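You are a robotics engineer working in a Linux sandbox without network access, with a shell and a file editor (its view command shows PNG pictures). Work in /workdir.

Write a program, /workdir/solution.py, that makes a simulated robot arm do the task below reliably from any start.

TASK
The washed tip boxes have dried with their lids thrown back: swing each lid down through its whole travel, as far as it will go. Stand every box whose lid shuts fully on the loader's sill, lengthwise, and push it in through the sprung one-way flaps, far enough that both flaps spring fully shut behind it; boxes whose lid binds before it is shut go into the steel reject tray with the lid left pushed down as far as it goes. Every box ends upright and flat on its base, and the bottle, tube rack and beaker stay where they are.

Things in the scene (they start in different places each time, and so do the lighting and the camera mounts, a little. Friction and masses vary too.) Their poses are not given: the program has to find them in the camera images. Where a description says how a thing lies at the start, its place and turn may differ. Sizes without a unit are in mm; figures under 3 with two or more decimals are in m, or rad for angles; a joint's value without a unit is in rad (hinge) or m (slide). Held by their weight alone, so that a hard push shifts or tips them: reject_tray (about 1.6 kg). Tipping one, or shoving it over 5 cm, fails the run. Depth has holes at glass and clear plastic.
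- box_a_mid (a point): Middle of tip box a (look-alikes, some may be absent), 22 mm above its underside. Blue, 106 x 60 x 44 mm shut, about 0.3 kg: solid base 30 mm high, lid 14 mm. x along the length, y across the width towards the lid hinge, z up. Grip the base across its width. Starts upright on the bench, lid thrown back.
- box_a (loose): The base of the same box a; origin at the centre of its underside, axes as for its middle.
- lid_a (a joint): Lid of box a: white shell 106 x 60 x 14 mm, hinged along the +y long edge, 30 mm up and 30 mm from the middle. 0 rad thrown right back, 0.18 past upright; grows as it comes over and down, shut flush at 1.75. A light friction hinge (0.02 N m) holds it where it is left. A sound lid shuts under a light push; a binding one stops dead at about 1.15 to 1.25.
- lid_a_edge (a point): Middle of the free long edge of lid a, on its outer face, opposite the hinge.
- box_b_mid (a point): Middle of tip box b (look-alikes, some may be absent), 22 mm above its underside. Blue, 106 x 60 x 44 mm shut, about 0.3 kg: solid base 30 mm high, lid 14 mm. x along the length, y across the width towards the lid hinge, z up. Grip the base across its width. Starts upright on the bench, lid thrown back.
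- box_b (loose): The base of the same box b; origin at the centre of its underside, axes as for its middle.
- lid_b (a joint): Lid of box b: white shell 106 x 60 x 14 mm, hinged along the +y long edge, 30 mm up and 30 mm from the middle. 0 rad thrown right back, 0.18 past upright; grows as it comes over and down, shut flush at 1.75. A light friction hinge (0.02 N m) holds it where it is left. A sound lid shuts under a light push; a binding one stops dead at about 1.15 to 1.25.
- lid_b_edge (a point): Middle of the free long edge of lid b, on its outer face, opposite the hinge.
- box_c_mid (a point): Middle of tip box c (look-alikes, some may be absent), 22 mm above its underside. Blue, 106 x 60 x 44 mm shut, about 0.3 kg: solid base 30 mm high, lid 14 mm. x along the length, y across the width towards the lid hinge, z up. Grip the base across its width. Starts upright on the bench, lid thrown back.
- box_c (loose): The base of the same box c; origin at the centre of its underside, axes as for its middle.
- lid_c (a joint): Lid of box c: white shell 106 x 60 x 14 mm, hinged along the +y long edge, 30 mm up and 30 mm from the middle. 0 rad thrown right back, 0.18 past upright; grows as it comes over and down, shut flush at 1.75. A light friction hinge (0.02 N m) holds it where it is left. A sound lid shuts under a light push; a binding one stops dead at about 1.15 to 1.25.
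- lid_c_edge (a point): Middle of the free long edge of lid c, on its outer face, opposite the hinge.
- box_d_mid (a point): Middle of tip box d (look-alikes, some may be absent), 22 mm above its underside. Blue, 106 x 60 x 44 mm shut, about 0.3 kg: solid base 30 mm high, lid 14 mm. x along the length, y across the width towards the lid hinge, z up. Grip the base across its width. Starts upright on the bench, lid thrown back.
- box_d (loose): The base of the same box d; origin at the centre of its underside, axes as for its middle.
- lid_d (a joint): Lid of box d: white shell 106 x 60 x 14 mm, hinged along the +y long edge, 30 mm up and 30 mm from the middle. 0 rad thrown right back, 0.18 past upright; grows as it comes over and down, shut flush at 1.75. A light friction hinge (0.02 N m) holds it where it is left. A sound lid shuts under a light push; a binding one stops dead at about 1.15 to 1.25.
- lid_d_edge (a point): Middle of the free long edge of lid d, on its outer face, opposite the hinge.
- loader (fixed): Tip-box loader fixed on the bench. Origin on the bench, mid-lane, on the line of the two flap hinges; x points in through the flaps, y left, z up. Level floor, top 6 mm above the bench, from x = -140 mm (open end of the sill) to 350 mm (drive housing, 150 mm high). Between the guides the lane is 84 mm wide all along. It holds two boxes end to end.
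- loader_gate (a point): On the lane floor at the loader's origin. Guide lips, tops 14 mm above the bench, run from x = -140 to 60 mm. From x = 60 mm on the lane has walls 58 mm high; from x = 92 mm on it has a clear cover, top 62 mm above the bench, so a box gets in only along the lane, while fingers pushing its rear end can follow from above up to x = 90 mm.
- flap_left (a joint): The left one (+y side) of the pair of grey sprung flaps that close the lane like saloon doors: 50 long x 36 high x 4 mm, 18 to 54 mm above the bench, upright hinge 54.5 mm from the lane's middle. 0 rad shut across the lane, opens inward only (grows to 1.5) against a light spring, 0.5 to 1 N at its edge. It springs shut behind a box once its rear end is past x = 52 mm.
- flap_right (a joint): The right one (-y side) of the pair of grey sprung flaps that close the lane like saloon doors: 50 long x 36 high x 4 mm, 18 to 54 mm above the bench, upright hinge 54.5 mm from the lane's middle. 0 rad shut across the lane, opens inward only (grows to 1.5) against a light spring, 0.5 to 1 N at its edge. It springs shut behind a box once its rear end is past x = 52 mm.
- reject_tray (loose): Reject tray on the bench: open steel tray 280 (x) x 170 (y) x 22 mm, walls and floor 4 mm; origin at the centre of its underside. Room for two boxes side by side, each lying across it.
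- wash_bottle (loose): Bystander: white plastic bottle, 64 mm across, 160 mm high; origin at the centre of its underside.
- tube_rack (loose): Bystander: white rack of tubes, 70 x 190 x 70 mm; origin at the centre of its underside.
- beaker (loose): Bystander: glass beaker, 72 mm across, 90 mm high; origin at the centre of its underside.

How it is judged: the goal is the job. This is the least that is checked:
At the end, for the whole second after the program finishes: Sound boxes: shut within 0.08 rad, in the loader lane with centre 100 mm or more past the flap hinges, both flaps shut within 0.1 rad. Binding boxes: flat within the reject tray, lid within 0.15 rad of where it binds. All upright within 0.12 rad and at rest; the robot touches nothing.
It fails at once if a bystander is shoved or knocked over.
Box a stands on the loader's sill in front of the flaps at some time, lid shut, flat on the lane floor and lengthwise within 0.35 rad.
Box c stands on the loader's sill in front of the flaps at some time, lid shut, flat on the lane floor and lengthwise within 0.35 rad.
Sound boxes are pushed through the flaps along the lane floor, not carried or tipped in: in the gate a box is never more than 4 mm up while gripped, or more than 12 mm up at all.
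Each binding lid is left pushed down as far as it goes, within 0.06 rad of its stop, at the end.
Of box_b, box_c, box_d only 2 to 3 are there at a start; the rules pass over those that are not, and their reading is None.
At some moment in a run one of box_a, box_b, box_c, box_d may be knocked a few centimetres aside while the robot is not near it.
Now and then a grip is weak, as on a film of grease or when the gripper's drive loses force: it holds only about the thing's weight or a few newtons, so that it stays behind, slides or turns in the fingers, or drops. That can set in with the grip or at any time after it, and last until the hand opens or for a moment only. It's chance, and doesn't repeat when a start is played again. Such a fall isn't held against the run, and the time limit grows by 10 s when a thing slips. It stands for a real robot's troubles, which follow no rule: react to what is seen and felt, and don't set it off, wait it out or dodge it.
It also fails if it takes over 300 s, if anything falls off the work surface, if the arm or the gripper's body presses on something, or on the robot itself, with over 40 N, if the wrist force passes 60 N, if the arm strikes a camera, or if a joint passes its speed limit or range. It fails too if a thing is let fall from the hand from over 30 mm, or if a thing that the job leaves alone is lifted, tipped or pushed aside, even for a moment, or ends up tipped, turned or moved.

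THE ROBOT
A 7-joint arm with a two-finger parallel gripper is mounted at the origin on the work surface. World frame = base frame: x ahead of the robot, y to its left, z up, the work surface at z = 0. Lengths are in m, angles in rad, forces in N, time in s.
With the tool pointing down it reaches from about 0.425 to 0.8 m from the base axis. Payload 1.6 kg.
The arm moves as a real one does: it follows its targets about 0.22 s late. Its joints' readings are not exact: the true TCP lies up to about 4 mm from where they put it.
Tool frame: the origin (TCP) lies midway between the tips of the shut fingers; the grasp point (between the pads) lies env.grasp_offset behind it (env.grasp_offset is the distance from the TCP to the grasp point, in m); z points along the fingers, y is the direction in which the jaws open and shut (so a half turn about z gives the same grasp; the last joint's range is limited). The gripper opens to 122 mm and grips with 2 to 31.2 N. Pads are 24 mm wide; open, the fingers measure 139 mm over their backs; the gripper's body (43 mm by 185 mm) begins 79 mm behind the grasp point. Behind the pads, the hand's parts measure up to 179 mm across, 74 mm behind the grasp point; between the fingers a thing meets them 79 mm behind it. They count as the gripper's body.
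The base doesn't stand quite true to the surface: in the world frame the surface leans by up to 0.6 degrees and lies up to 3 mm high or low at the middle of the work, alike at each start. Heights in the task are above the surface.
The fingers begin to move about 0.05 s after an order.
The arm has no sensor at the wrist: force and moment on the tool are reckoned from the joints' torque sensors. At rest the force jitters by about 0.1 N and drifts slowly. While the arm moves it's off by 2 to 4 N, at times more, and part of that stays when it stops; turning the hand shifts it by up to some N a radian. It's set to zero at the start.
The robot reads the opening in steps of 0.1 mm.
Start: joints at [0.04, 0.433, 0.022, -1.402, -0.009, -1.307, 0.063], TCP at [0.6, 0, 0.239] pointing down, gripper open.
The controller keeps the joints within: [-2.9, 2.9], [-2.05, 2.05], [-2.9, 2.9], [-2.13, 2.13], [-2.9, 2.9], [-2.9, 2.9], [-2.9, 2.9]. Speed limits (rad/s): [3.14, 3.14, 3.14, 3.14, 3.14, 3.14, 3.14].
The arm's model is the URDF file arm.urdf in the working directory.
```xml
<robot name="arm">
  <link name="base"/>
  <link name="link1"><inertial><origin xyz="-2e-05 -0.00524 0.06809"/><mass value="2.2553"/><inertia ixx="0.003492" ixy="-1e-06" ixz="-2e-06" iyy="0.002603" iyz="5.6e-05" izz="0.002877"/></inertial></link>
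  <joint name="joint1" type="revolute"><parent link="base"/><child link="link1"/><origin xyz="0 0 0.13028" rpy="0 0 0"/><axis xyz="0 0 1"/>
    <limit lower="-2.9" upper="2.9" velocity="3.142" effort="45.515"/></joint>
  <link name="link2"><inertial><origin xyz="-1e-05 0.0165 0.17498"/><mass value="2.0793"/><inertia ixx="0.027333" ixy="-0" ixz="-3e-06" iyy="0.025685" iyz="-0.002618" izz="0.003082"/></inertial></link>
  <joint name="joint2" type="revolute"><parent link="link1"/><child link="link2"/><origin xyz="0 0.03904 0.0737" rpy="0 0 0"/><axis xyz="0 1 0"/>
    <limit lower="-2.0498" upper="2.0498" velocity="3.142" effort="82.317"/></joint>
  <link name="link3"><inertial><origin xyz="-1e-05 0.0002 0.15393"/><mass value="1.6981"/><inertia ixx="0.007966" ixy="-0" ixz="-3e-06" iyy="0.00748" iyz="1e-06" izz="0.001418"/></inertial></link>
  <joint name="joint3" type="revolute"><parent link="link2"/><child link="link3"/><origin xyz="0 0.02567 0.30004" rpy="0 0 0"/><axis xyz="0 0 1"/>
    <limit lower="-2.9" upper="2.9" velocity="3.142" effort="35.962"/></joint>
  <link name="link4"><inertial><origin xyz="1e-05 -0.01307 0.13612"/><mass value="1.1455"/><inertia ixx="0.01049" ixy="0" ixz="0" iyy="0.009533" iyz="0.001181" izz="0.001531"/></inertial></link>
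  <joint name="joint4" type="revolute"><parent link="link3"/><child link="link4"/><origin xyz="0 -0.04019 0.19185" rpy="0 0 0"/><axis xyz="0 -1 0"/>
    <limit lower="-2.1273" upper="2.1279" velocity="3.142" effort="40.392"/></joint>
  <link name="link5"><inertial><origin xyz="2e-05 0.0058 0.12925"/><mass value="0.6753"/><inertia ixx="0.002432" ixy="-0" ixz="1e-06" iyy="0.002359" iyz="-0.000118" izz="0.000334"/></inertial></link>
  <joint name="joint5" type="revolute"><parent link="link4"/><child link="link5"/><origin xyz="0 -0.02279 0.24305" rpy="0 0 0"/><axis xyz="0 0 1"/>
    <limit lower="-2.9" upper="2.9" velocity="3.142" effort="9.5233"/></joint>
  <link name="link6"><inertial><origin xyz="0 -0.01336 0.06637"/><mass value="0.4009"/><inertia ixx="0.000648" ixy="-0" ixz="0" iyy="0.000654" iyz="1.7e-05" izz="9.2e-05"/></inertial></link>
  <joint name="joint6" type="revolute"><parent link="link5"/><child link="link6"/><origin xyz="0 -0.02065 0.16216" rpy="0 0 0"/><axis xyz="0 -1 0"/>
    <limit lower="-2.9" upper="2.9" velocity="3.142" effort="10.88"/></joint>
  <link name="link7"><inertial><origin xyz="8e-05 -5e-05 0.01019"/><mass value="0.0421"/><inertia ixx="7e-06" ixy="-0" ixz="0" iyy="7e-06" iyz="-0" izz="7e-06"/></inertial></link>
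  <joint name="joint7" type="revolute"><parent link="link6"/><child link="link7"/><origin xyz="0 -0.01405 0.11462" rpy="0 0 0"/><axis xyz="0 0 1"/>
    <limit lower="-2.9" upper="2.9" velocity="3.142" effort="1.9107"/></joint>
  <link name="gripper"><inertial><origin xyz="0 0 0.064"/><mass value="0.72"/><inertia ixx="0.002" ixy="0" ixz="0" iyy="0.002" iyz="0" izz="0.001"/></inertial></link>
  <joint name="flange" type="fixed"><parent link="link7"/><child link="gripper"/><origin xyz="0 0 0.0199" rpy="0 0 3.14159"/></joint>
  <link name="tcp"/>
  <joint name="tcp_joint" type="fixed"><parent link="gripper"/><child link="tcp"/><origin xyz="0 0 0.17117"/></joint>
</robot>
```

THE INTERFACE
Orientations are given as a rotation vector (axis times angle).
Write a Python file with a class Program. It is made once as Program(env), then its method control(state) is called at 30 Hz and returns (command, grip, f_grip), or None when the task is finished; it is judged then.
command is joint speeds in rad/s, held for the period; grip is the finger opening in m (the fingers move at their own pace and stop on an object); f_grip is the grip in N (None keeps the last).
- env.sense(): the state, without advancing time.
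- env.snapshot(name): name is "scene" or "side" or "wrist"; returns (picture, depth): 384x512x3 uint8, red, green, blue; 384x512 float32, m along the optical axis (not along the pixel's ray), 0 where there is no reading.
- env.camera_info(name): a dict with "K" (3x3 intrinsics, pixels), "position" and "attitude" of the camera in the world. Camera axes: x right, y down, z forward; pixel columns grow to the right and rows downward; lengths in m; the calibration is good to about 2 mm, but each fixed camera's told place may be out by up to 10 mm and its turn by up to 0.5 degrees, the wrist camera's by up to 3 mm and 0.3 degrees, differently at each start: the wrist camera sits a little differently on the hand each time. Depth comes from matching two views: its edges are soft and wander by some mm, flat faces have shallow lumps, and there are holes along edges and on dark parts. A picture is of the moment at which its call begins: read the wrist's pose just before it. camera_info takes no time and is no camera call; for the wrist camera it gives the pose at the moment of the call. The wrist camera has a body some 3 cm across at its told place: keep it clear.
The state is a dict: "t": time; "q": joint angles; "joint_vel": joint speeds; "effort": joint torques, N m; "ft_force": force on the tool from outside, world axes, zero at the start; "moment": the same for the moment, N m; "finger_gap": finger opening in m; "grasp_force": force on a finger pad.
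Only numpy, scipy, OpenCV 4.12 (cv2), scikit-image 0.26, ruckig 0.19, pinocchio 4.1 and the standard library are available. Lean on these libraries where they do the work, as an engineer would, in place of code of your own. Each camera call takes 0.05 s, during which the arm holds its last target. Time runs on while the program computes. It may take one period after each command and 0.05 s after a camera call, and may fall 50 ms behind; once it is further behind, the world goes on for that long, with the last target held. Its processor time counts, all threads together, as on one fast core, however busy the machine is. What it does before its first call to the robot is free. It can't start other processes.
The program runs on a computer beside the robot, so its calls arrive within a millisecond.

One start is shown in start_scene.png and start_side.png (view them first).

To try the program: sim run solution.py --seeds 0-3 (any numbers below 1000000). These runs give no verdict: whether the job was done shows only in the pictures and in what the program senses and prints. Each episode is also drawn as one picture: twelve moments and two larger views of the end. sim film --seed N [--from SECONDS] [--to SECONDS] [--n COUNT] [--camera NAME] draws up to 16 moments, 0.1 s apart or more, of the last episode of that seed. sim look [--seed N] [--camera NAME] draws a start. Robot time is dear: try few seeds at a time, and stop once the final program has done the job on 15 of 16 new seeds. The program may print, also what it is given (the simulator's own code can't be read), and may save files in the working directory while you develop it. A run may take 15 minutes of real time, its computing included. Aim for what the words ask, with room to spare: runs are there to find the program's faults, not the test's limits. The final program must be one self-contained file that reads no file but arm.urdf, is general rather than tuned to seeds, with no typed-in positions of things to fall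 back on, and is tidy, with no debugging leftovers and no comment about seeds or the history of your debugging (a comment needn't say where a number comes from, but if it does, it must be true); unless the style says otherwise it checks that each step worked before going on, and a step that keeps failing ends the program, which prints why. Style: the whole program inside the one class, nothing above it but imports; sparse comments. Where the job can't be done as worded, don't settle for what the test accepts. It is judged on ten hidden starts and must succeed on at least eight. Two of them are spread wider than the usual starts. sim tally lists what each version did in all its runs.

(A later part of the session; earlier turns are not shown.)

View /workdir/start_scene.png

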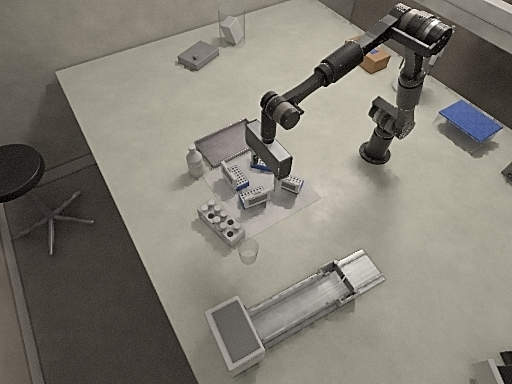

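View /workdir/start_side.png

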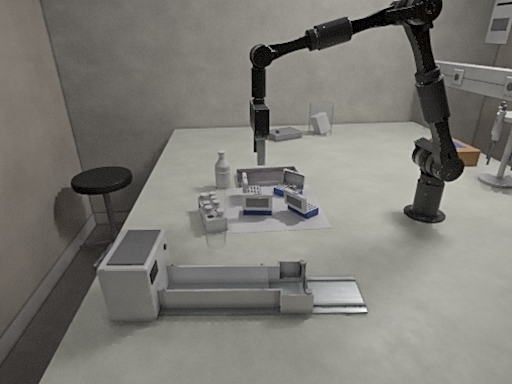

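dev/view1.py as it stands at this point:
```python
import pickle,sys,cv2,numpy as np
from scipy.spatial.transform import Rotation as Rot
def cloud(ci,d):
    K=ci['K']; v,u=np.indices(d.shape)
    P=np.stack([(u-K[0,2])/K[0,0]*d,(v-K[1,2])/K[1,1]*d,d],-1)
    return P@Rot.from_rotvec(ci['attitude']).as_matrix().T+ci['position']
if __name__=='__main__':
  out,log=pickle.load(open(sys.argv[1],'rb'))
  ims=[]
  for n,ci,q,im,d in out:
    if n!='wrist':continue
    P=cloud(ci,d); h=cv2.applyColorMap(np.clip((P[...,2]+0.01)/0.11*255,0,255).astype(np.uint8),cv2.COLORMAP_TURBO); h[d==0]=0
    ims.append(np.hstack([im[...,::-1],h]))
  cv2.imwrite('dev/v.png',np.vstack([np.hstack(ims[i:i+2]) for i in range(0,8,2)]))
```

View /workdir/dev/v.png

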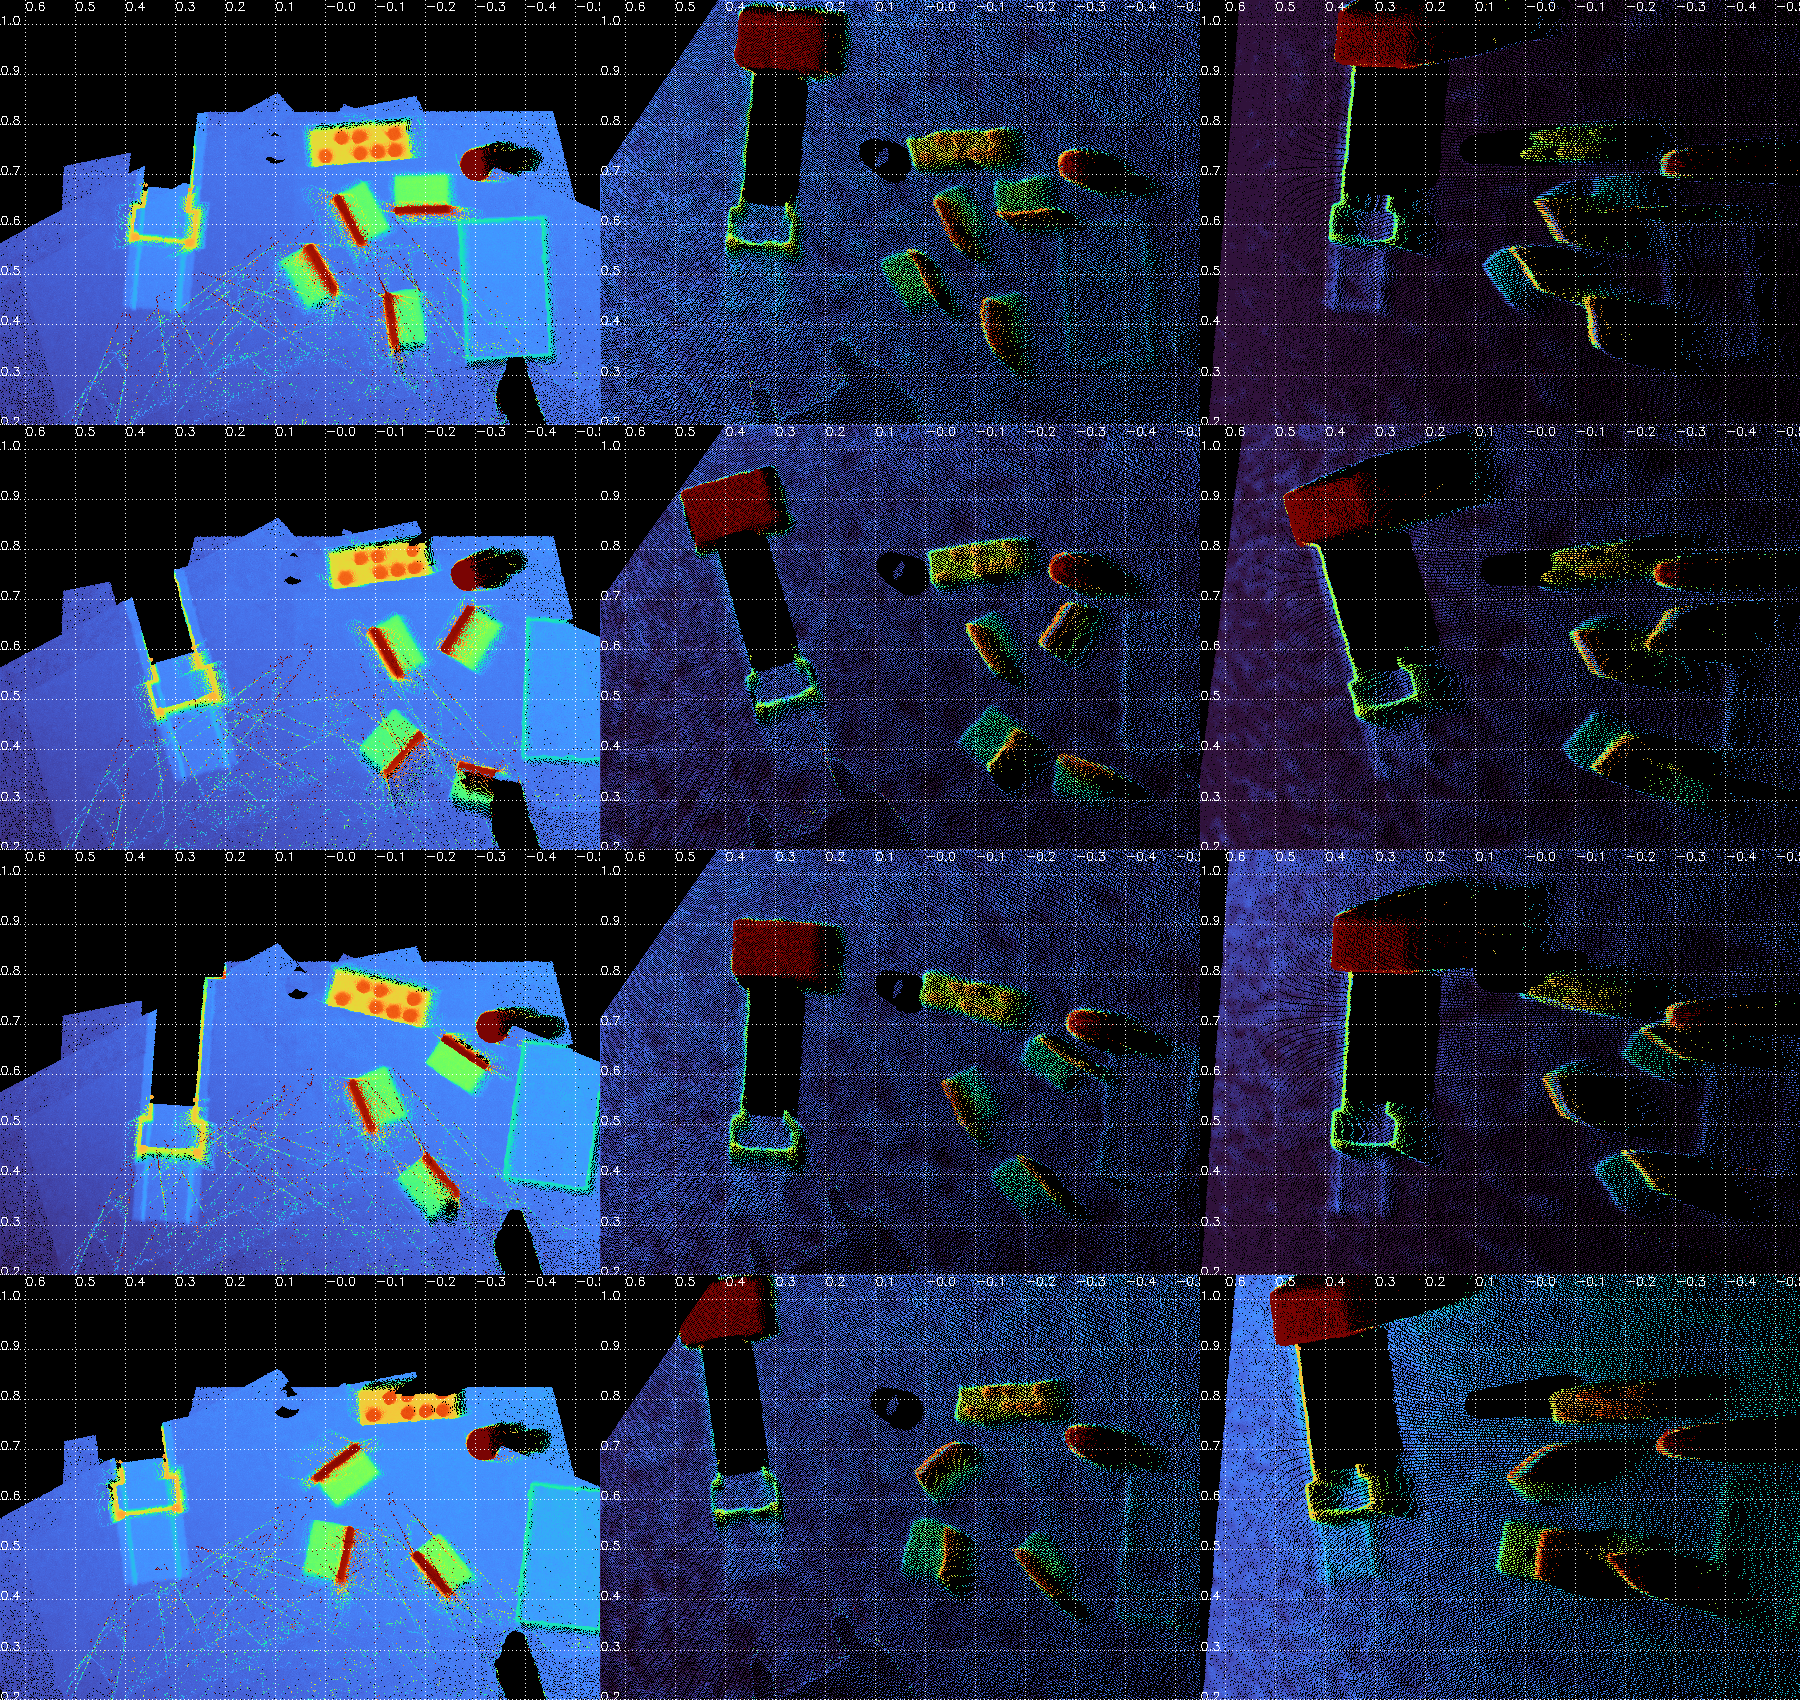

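```bash
cd /workdir; cat > dev/view3.py <<'E'
import pickle,sys,cv2,numpy as np,glob, pinocchio as pin
from view1 import cloud
m=pin.buildModelFromUrdf('arm.urdf'); D=m.createData(); f=m.getFrameId('tcp')
def fk(q):
    pin.framesForwardKinematics(m,D,q); return D.oMf[f].copy()
def scat(a,b,c,ra,rb,s=5):
    im=np.full((int((rb[1]-rb[0])*s),int((ra[1]-ra[0])*s),3),255,np.uint8)
    for x in range(int(ra[0]),int(ra[1])):
        if x%10==0: im[:,int((x-ra[0])*s)]=(200,200,200) if x else (0,0,255); cv2.putText(im,str(x),(int((x-ra[0])*s),10),0,0.3,(0,0,0))
    for y in range(int(rb[0])+1,int(rb[1])):
        if y%10==0: im[int((rb[1]-y)*s)]=(200,200,200) if y else (0,0,255); cv2.putText(im,str(y),(0,int((rb[1]-y)*s)),0,0.3,(0,0,0))
    for x,y,k in zip(a,b,c): cv2.circle(im,(int((x-ra[0])*s),int((rb[1]-y)*s)),1,tuple(int(v) for v in k),-1)
    return im
if __name__=='__main__':
  out,log=pickle.load(open('dev/data/p1_955809.pkl','rb'))
  W=[v for v in out if v[0]=='wrist']
  ims=[]
  for v in W[-2:]:
    n,ci,q,im,d=v; T=fk(q); P=(cloud(ci,d)-T.translation)@T.rotation*1000; ok=(d>0)&(d<0.2)
    c=np.clip(im[ok][:,::-1].astype(int)*2,0,255); P=P[ok]
    ims.append(np.hstack([scat(P[:,1],-P[:,2],c,(-100,100),(-10,110)),scat(P[:,0],-P[:,2],c,(-40,60),(-10,110))]))
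  cv2.imwrite('dev/v.png',np.vstack(ims))
  cv2.imwrite('dev/v2.png',np.vstack([cv2.resize(np.clip(v[3][200:,:,::-1].astype(int)*2,0,255).astype(np.uint8),None,fx=3,fy=3,interpolation=cv2.INTER_CUBIC) for v in W[-2:]]))
  # reach
  for z in (0.01,0.05,0.1,0.2,0.3,0.4):
    res=[]
    for r in np.arange(0.25,0.9,0.01):
      q=np.array([0,0.433,0,-1.4,0,-1.3,0]); R=pin.rpy.rpyToMatrix(np.pi,0,0)
      for i in range(50):
        T=fk(q); e=np.r_[np.array([r,0,z])-T.translation,pin.log3(R@T.rotation.T)]
        J=pin.computeFrameJacobian(m,D,q,f,pin.LOCAL_WORLD_ALIGNED); J=np.vstack([J,np.eye(7)[2]]); e=np.r_[e,-q[2]]
        q=q+np.linalg.solve(J.T@J+1e-4*np.eye(7),J.T@e)
      if abs(e).max()<1e-4 and abs(q[3])<2.09 and q[3]<-0.3: res.append((round(r,2),q.round(2)))
    print(z,res[0],res[-1])
E
python dev/view3.py
```

View /workdir/dev/v.png

View /workdir/dev/v2.png

```text
0.01 (np.float64(0.45), array([ 0.07,  0.45, -0.  , -2.07, -0.  , -0.62,  0.07])) (np.float64(0.88), array([ 0.04,  1.3 , -0.  , -0.31, -0.  , -1.53,  0.04]))
0.05 (np.float64(0.44), array([ 0.08,  0.36, -0.  , -2.07, -0.  , -0.71,  0.08])) (np.float64(0.87), array([ 0.04,  1.23, -0.  , -0.36, -0.  , -1.54,  0.04]))
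0.1 (np.float64(0.42), array([ 0.08,  0.25,  0.  , -2.07, -0.  , -0.82,  0.08])) (np.float64(0.86), array([ 0.04,  1.18,  0.  , -0.36, -0.  , -1.6 ,  0.04]))
0.2 (np.float64(0.35), array([ 0.09, -0.02, -0.  , -2.08, -0.  , -1.08,  0.09])) (np.float64(0.83), array([ 0.04,  1.06, -0.  , -0.36, -0.  , -1.72,  0.04]))
0.3 (np.float64(0.25), array([ 0.13, -0.31,  0.  , -2.05, -0.  , -1.41,  0.13])) (np.float64(0.79), array([ 0.04,  0.96,  0.  , -0.32, -0.  , -1.87,  0.04]))
0.4 (np.float64(0.25), array([ 0.13, -0.32,  0.  , -1.81, -0.  , -1.66,  0.13])) (np.float64(0.73), array([ 0.05,  0.82,  0.  , -0.33, -0.  , -1.99,  0.05]))
```

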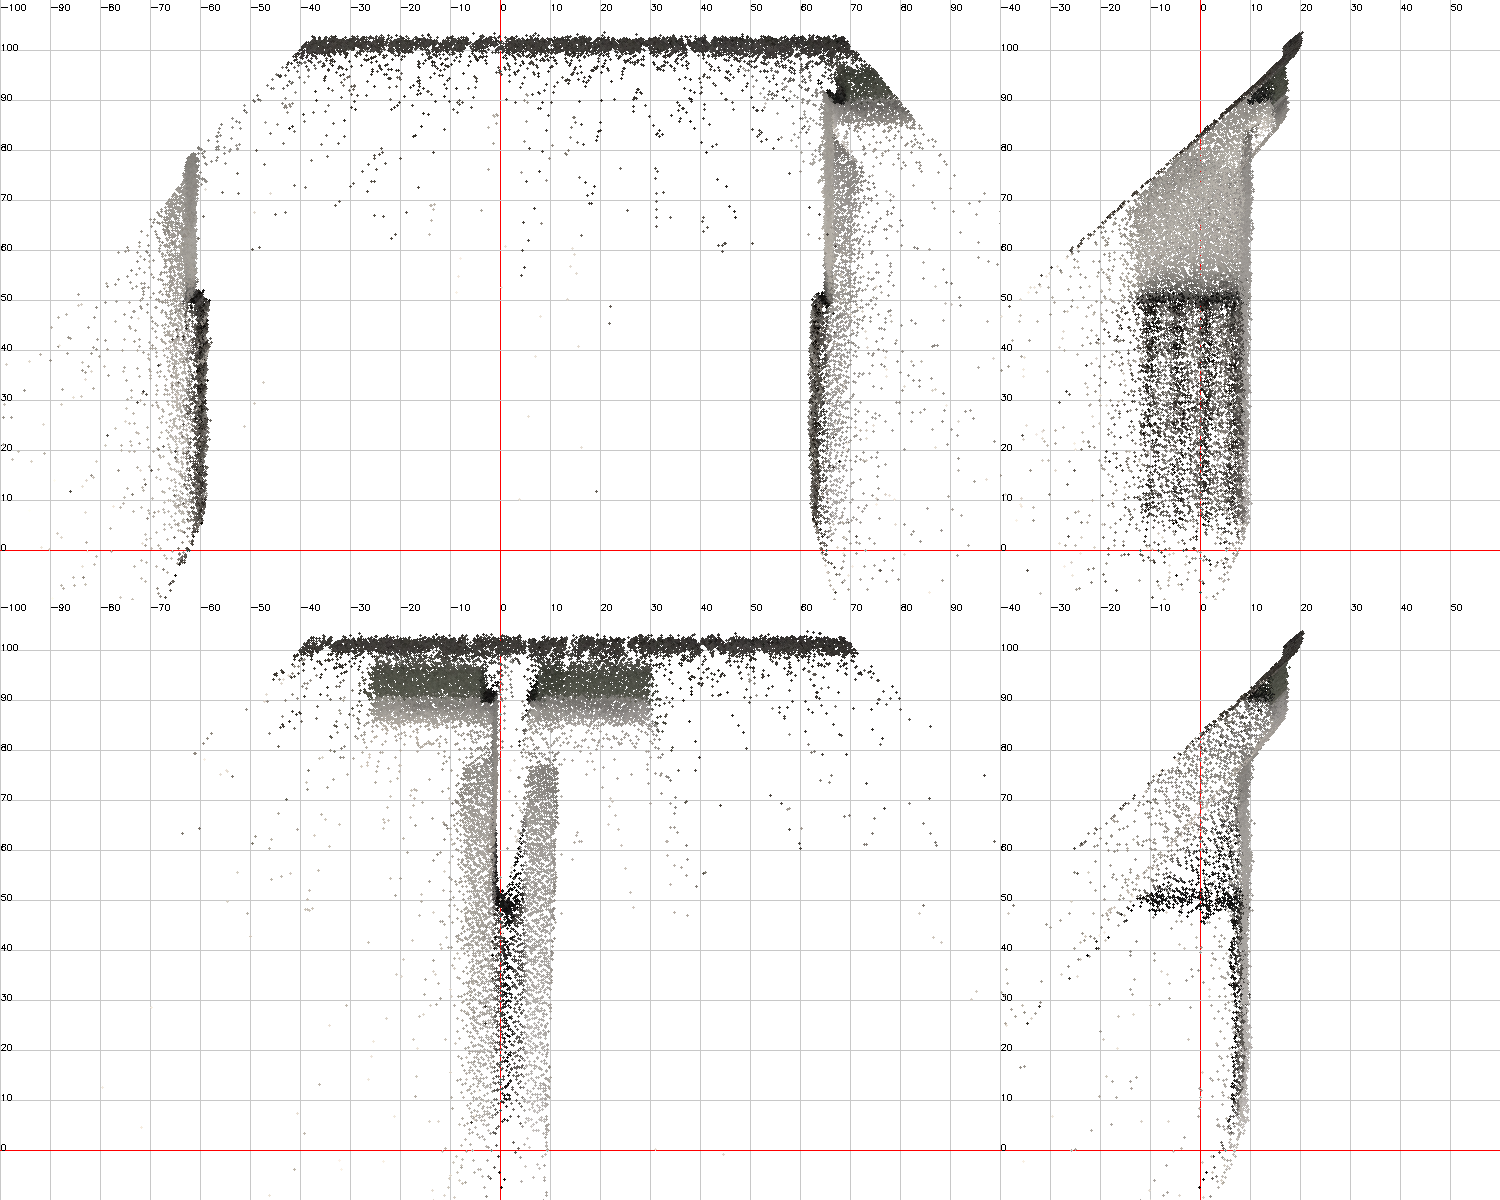

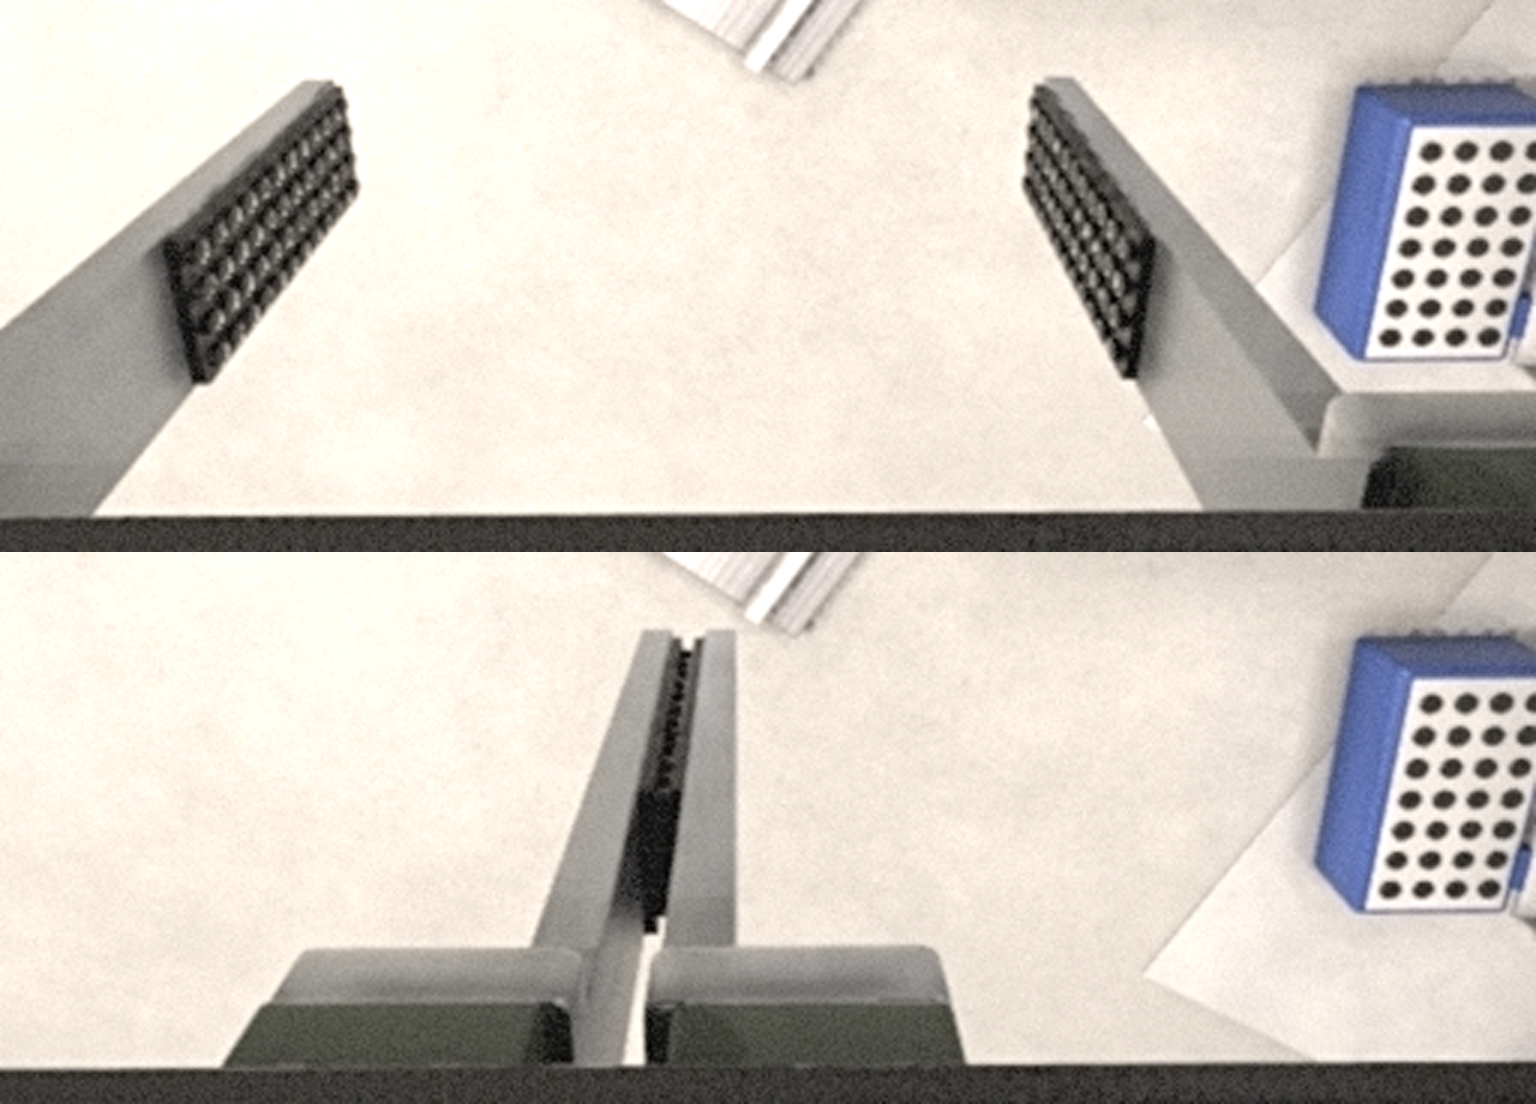

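```bash
cd /workdir; cat > dev/view4.py <<'E'
from view3 import *
from scipy.spatial.transform import Rotation as Rot
for fn in sorted(glob.glob('dev/data/p1_*')):
  out,log=pickle.load(open(fn,'rb'))
  W=[v for v in out if v[0]=='wrist']
  print(fn)
  for v in W[:7]:
    n,ci,q,im,d=v; T=fk(q); Pw=cloud(ci,d); P=(Pw-T.translation)@T.rotation*1000; ok=(d>0)&(d<0.2); P=P[ok]
    c=T.rotation.T@(ci['position']-T.translation)*1000
    a=P[(P[:,2]<-15)&(P[:,2]>-45)&(abs(P[:,0])<5)]
    L=np.median(a[a[:,1]<0,1]);R=np.median(a[a[:,1]>0,1])
    b=P[(P[:,2]<-15)&(P[:,2]>-70)&(abs(abs(P[:,1]-(L+R)/2)-66.5)<1.5)&(P[:,0]>4)]
    top=P[(abs(P[:,1])<30)&(P[:,2]<-92)]
    B=Pw[(d>0.2)&(abs(Pw[...,2])<0.008)]
    for i in range(4):
      A=np.c_[B[:,:2]-[0.55,0],np.ones(len(B))]; k=np.linalg.lstsq(A,B[:,2],rcond=None)[0]; r=B[:,2]-A@k; B=B[abs(r)<2*r.std()]
    print(c.round(1),'y %.1f gap %.1f x %.1f z %.1f'%((L+R)/2,R-L,np.median(b[:,0]),np.median(top[:,2])),(k*1000).round(1),round(r.std()*1000,2))
out,log=pickle.load(open('dev/data/p1_955809.pkl','rb'))
W=[v for v in out if v[0]=='wrist']
def top(views,c,yaw,rx,ry,s=4):
    ims=[]
    for n,ci,q,im,d in views:
        P=cloud(ci,d); ok=d>0.19; P=P[ok]; P=(P-[*c,0])@Rot.from_rotvec([0,0,yaw]).as_matrix()*1000
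        k=(P[:,0]>rx[0])&(P[:,0]<rx[1])&(P[:,1]>ry[0])&(P[:,1]<ry[1]); P=P[k]; C=im[ok][k][:,::-1]; o=np.argsort(P[:,2]);P=P[o];C=C[o]
        col=cv2.applyColorMap(np.clip((P[:,2]+5)/80*255,0,255).astype(np.uint8)[None],cv2.COLORMAP_TURBO)[0]
        ims.append((P,col,C))
    return ims
(P,col,C),=top([W[6]],(0.57,0.325),-0.08,(-170,130),(-90,90))
a=scat(P[:,0],P[:,1],col,(-170,130),(-90,90),4)
k=(P[:,0]<-30)&(P[:,0]>-120); b=scat(P[k,1],P[k,2],col[k],(-90,90),(-10,80),4)
k=(P[:,0]>15)&(P[:,0]<50); c=scat(P[k,1],P[k,2],col[k],(-90,90),(-10,80),4)
r1=np.hstack([a,np.vstack([b,c])])
(P,col,C),=top([W[3]],(0.625,-0.08),-0.42,(-80,80),(-60,100))
r2=np.hstack([scat(P[:,0],P[:,1],col,(-80,80),(-60,100),4),scat(P[abs(P[:,0])<40,1],P[abs(P[:,0])<40,2],C[abs(P[:,0])<40],(-60,100),(-30,130),4),scat(P[:,0],P[:,2],C,(-80,80),(-30,130),4)])
cv2.imwrite('dev/v.png',np.vstack([r1,r2]))
E
python dev/view4.py
```

View /workdir/dev/v.png

```text
dev/data/p1_955809.pkl
[  76.6   15.2 -151.1] y 1.6 gap 122.6 x 9.0 z -100.8 [ 8.7 -8.6  4.1] 0.76
[  76.6   15.1 -151.1] y 1.5 gap 122.3 x 9.0 z -100.9 [ 7.6 -6.9  3.7] 0.86
[  76.6   15.1 -151.1] y 1.6 gap 122.5 x 9.1 z -100.9 [ 8.  -6.8  3.6] 0.8
[  76.6   15.2 -151.1] y 1.6 gap 122.5 x 9.0 z -100.8 [ 7.3 -8.1  4.1] 0.71
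[  76.6   15.1 -151.1] y 1.5 gap 122.6 x 9.0 z -100.8 [ 9.3 -7.4  3.9] 0.86
[  76.6   15.1 -151.1] y 1.6 gap 122.4 x 9.1 z -100.9 [ 9.3 -6.1  3.8] 0.84
[  76.6   15.1 -151. ] y 1.6 gap 122.4 x 9.0 z -100.9 [ 9.  -5.   3.5] 0.64
dev/data/p1_960612.pkl
[  76.6   15.2 -151.1] y -1.2 gap 122.6 x 9.5 z -100.8 [  8.6 -11.    3.3] 0.76
[  76.6   15.1 -151.1] y -1.3 gap 122.4 x 9.4 z -100.8 [  7.8 -10.3   2.8] 0.89
[  76.6   15.2 -151.1] y -1.2 gap 122.5 x 9.5 z -100.7 [ 7.1 -9.7  2.1] 0.83
[  76.6   15.1 -151.1] y -1.3 gap 122.6 x 9.4 z -100.8 [  7.8 -10.6   3.3] 0.73
[  76.6   15.1 -151.1] y -1.3 gap 122.6 x 9.5 z -100.8 [  9.7 -10.    3.5] 0.86
[  76.6   15.1 -151.1] y -1.3 gap 122.6 x 9.4 z -100.8 [10.4 -8.9  4. ] 0.85
[  76.6   15.1 -151.1] y -1.3 gap 122.6 x 9.4 z -100.9 [10.  -8.2  4. ] 0.66
dev/data/p1_973956.pkl
[  76.6   15.2 -151.1] y 1.1 gap 122.5 x 8.4 z -100.0 [ 10.2 -14.7   3.1] 0.77
[  76.6   15.2 -151. ] y 1.1 gap 122.3 x 8.4 z -100.0 [  9.2 -13.9   2.4] 0.9
[  76.6   15.1 -151.1] y 0.9 gap 122.4 x 8.5 z -100.0 [  7.2 -13.6   1.1] 0.86
[  76.6   15.1 -151.1] y 0.9 gap 122.4 x 8.5 z -100.0 [  8.8 -14.4   2.7] 0.74
[  76.6   15.1 -151.1] y 1.1 gap 122.4 x 8.5 z -100.1 [ 11.7 -13.2   3.8] 0.84
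[  76.6   15.1 -151.1] y 1.1 gap 122.4 x 8.4 z -100.0 [ 13.1 -11.2   4.8] 0.82
[  76.6   15.1 -151. ] y 1.0 gap 122.5 x 8.4 z -100.0 [ 12.9 -10.7   4.8] 0.68
dev/data/p1_974471.pkl
[  76.6   15.1 -151.1] y 0.9 gap 122.2 x 11.2 z -102.0 [ 7.8 -8.5  5.8] 0.71
[  76.6   15.1 -151.1] y 0.8 gap 121.9 x 11.1 z -102.1 [ 7.  -8.6  6. ] 0.8
[  76.6   15.1 -151.1] y 0.9 gap 122.2 x 11.1 z -102.1 [ 6.2 -7.7  5.5] 0.76
[  76.6   15.1 -151.1] y 0.8 gap 122.2 x 11.1 z -102.0 [ 6.5 -8.4  5.8] 0.68
[  76.6   15.1 -151.1] y 0.9 gap 122.1 x 11.1 z -102.1 [ 8.6 -8.   6.4] 0.78
[  76.6   15.1 -151.1] y 0.9 gap 121.9 x 11.1 z -102.0 [ 9.3 -7.1  6.6] 0.77
[  76.6   15.1 -151.1] y 0.9 gap 122.0 x 11.1 z -102.0 [ 9.4 -6.9  6. ] 0.62
```

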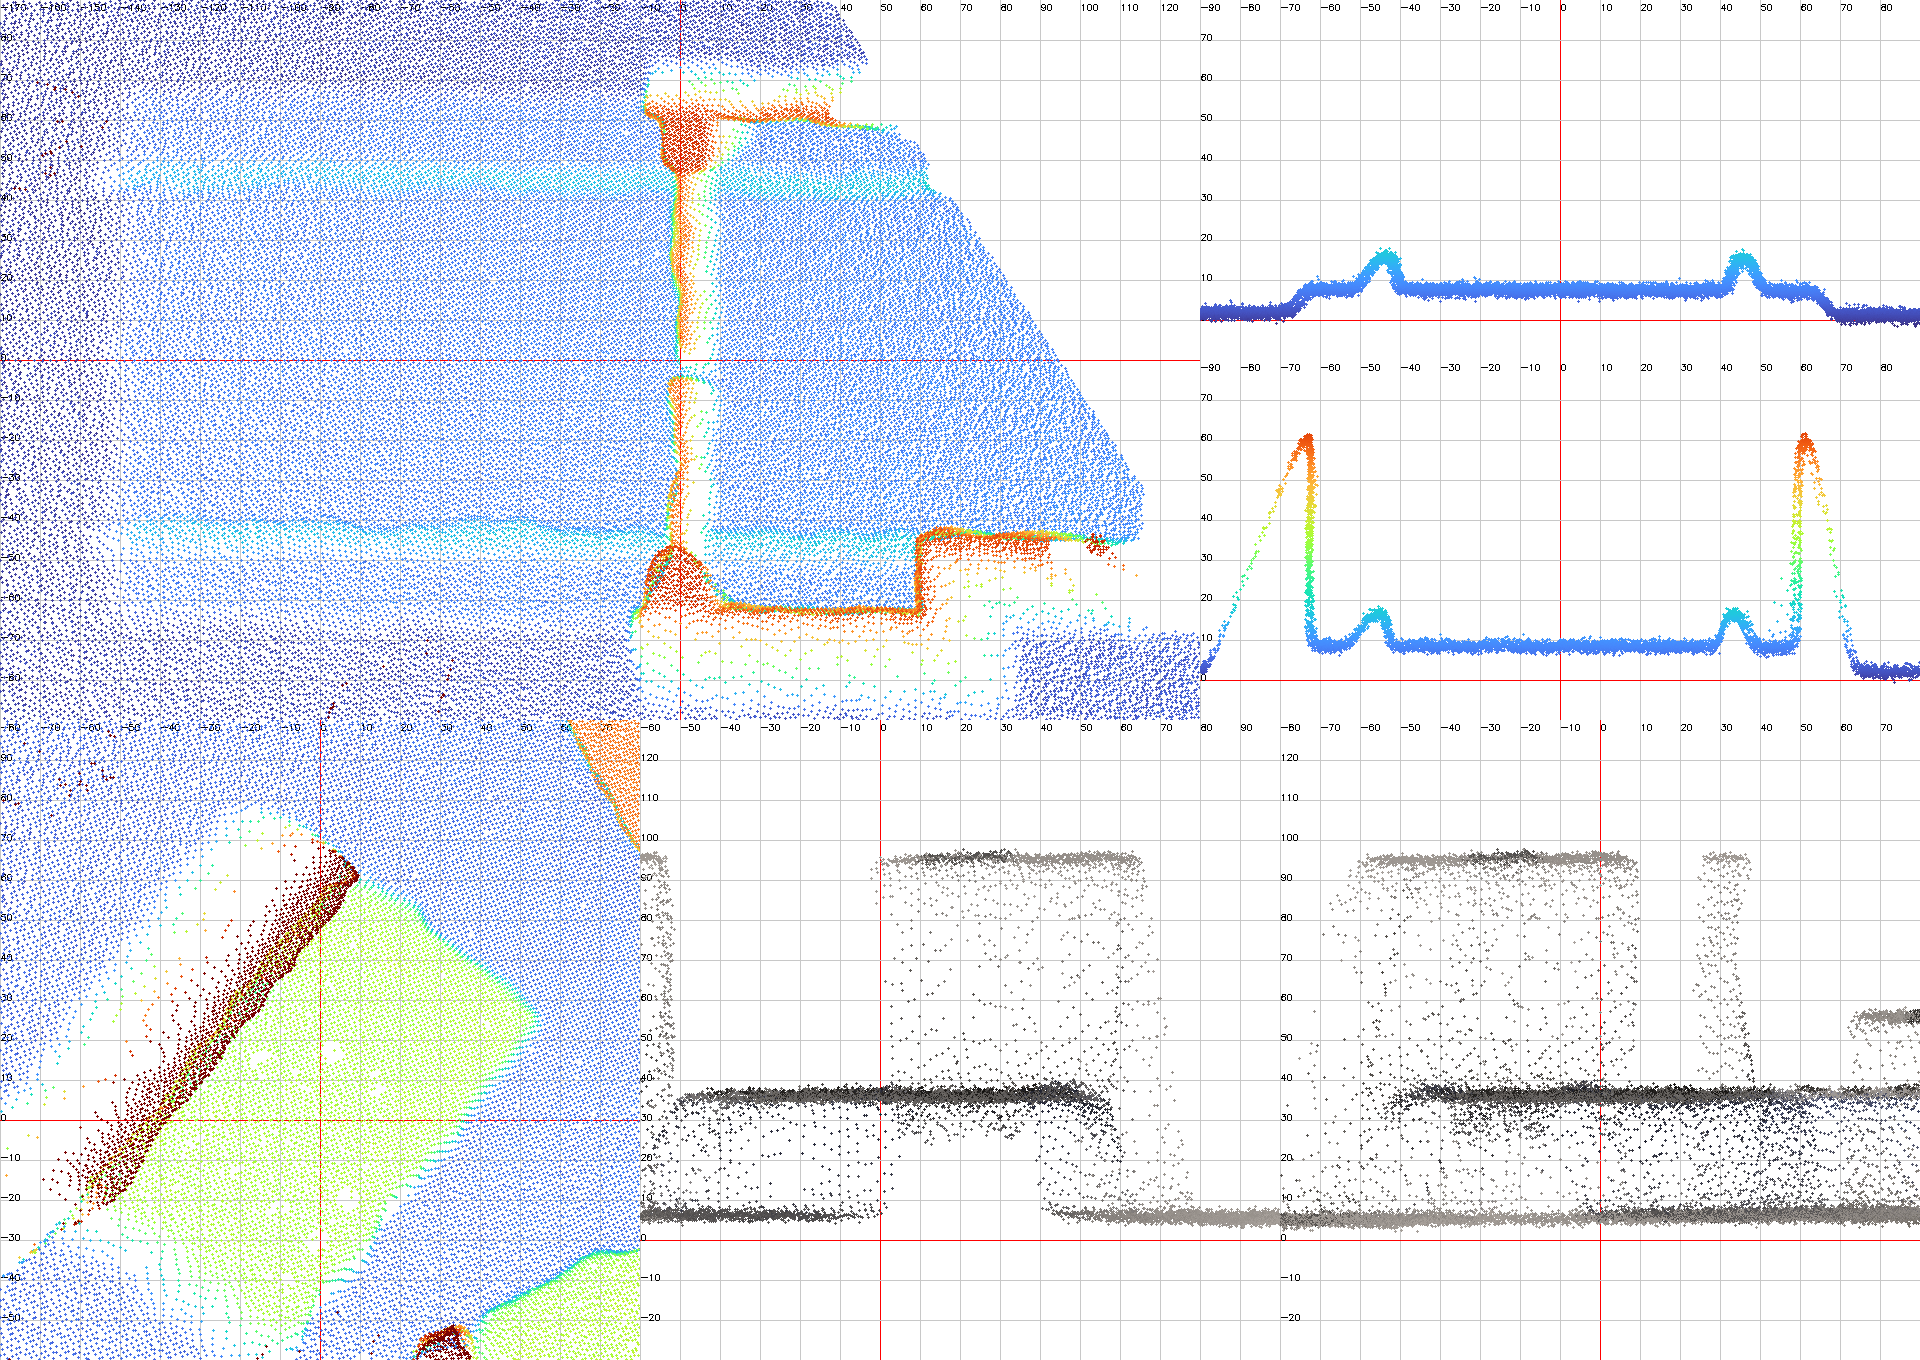

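```bash
cd /workdir; cat > dev/view5.py <<'E'
import pickle,numpy as np
np.set_printoptions(precision=4,suppress=True,linewidth=200)
out,log=pickle.load(open('dev/data/p1_955809.pkl','rb'))
for st,q in log[:135:3]: print('%.2f'%st['t'],q[[0,1,3,5]],st['q'][[0,1,3,5]],st['ft_force'].round(1))
E
python dev/view5.py
```

```text
0.00 [ 0.0364  0.4332 -1.4095 -1.3037] [ 0.0364  0.4332 -1.4095 -1.3037] [0. 0. 0.]
0.25 [ 0.0431  0.4312 -1.4128 -1.2977] [ 0.0362  0.4328 -1.4095 -1.3036] [-0.  -0.3 -0.3]
0.35 [ 0.0442  0.4318 -1.4081 -1.3018] [ 0.0387  0.4318 -1.4094 -1.3022] [-0.3 -0.9 -0.1]
0.45 [ 0.0414  0.4321 -1.3985 -1.3111] [ 0.042   0.4315 -1.4093 -1.3025] [-0.4 -1.  -0.6]
0.55 [ 0.0346  0.4323 -1.3828 -1.3265] [ 0.0436  0.4315 -1.4028 -1.3075] [-0.7 -0.8 -1.1]
0.65 [ 0.024   0.4328 -1.361  -1.3478] [ 0.0432  0.4316 -1.3905 -1.3175] [-0.  -0.8 -1.1]
0.75 [ 0.0106  0.4341 -1.3334 -1.3741] [ 0.0404  0.4316 -1.3732 -1.3331] [ 0.   0.6 -2.2]
0.85 [-0.0047  0.4364 -1.3014 -1.4038] [ 0.0348  0.4316 -1.3509 -1.354 ] [ 0.2  0.8 -0.8]
0.95 [-0.0206  0.4399 -1.2666 -1.4351] [ 0.0233  0.4316 -1.3235 -1.3791] [ 0.1  0.7 -1. ]
1.05 [-0.0359  0.4443 -1.2315 -1.4657] [ 0.0044  0.4315 -1.2925 -1.4074] [ 0.4  1.3 -1.5]
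1.15 [-0.0496  0.4493 -1.1987 -1.4936] [-0.0163  0.432  -1.2591 -1.4372] [ 0.1  0.6 -1.8]
1.25 [-0.0606  0.454  -1.1708 -1.5168] [-0.0353  0.4352 -1.2258 -1.4663] [ 0.4 -1.  -0.8]
1.35 [-0.0686  0.4579 -1.1499 -1.5338] [-0.0478  0.4393 -1.1948 -1.4933] [-0.5 -0.  -0.1]
1.45 [-0.0734  0.4604 -1.137  -1.5442] [-0.0584  0.4452 -1.1682 -1.5152] [-0.2  1.1 -0.9]
1.55 [-0.0754  0.4615 -1.1314 -1.5487] [-0.0648  0.4517 -1.1487 -1.5316] [-0.4  1.1 -1. ]
1.65 [-0.0757  0.4617 -1.1305 -1.5494] [-0.0688  0.4564 -1.1356 -1.5423] [ 0.5  1.5 -1.4]
1.75 [-0.0757  0.4617 -1.1305 -1.5494] [-0.0703  0.4593 -1.1286 -1.5481] [ 0.2  1.7 -1.8]
1.85 [-0.0757  0.4617 -1.1305 -1.5494] [-0.0708  0.4607 -1.1253 -1.5508] [ 0.3  1.7 -1.8]
1.95 [-0.0757  0.4617 -1.1305 -1.5494] [-0.071   0.4613 -1.1239 -1.5519] [ 0.4  1.8 -1.9]
2.05 [-0.0757  0.4617 -1.1305 -1.5494] [-0.0711  0.4616 -1.1233 -1.5524] [ 0.4  1.9 -2.1]
2.15 [-0.0757  0.4617 -1.1305 -1.5494] [-0.0712  0.4616 -1.123  -1.5526] [ 0.4  2.  -2.3]
2.25 [-0.0757  0.4617 -1.1305 -1.5494] [-0.0713  0.4616 -1.1229 -1.5526] [ 0.2  2.1 -2.2]
2.40 [-0.0757  0.4617 -1.1305 -1.5494] [-0.0715  0.4616 -1.1228 -1.5527] [ 0.2  2.1 -2.3]
2.50 [-0.0776  0.4607 -1.132  -1.5489] [-0.0716  0.4616 -1.1228 -1.5527] [ 0.2  2.  -2.3]
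2.60 [-0.085   0.4569 -1.1379 -1.5468] [-0.0723  0.4616 -1.1228 -1.5527] [ 0.5  2.2 -2.3]
2.70 [-0.1     0.4494 -1.1494 -1.5428] [-0.075   0.4616 -1.1228 -1.5526] [ 0.4  2.1 -2.2]
2.80 [-0.1234  0.4385 -1.1659 -1.5371] [-0.0802  0.4612 -1.127  -1.5483] [ 0.9  1.7 -1.2]
2.90 [-0.1549  0.4256 -1.1854 -1.5306] [-0.0919  0.4556 -1.1412 -1.5444] [ 1.6  2.7 -1.5]
3.00 [-0.1929  0.4122 -1.2054 -1.5239] [-0.1201  0.4429 -1.1577 -1.5396] [ 1.2  2.1 -1.6]
3.10 [-0.2353  0.4    -1.2235 -1.5181] [-0.1526  0.4284 -1.1765 -1.5338] [ 2.   1.3 -1.5]
3.20 [-0.279   0.3902 -1.238  -1.5135] [-0.1896  0.415  -1.1948 -1.5277] [ 0.8  0.7 -1.2]
3.30 [-0.3208  0.3832 -1.2481 -1.5103] [-0.2311  0.4033 -1.2115 -1.5223] [ 0.2  1.1 -1. ]
3.40 [-0.3576  0.3791 -1.2541 -1.5084] [-0.2737  0.3938 -1.2253 -1.518 ] [-0.4  0.8 -0.4]
3.50 [-0.3869  0.377  -1.2571 -1.5075] [-0.3166  0.3868 -1.2353 -1.5148] [-0.5  2.1 -0.1]
3.60 [-0.4071  0.3762 -1.2582 -1.5071] [-0.3566  0.3824 -1.242  -1.5125] [ 0.3 -0.5 -1.8]
3.70 [-0.4184  0.376  -1.2586 -1.507 ] [-0.3847  0.3793 -1.2461 -1.5131] [ 0.9  0.1 -1.9]
3.80 [-0.4223  0.376  -1.2586 -1.507 ] [-0.4018  0.3778 -1.2485 -1.5115] [ 1.3  0.1 -1.7]
3.90 [-0.4226  0.376  -1.2586 -1.507 ] [-0.4119  0.3768 -1.2498 -1.5103] [ 1.1 -0.8 -1.3]
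4.00 [-0.4226  0.376  -1.2586 -1.507 ] [-0.4156  0.3763 -1.2504 -1.5103] [ 0.9  0.5 -1.1]
4.10 [-0.4226  0.376  -1.2586 -1.507 ] [-0.4168  0.376  -1.2507 -1.5103] [ 0.9  0.5 -1.2]
4.20 [-0.4226  0.376  -1.2586 -1.507 ] [-0.417   0.3758 -1.2508 -1.5103] [ 1.1  0.7 -1.1]
4.30 [-0.4226  0.376  -1.2586 -1.507 ] [-0.4173  0.3758 -1.2509 -1.5103] [ 1.3  0.5 -1.3]
4.40 [-0.4226  0.376  -1.2586 -1.507 ] [-0.4175  0.3758 -1.2509 -1.5103] [ 1.1  0.5 -1.4]
4.50 [-0.4226  0.376  -1.2586 -1.507 ] [-0.4179  0.3758 -1.2509 -1.5103] [ 1.2  0.4 -1.3]
4.75 [-0.4223  0.3759 -1.2589 -1.5068] [-0.4184  0.3757 -1.2509 -1.51  ] [ 1.1  0.4 -1.2]
```

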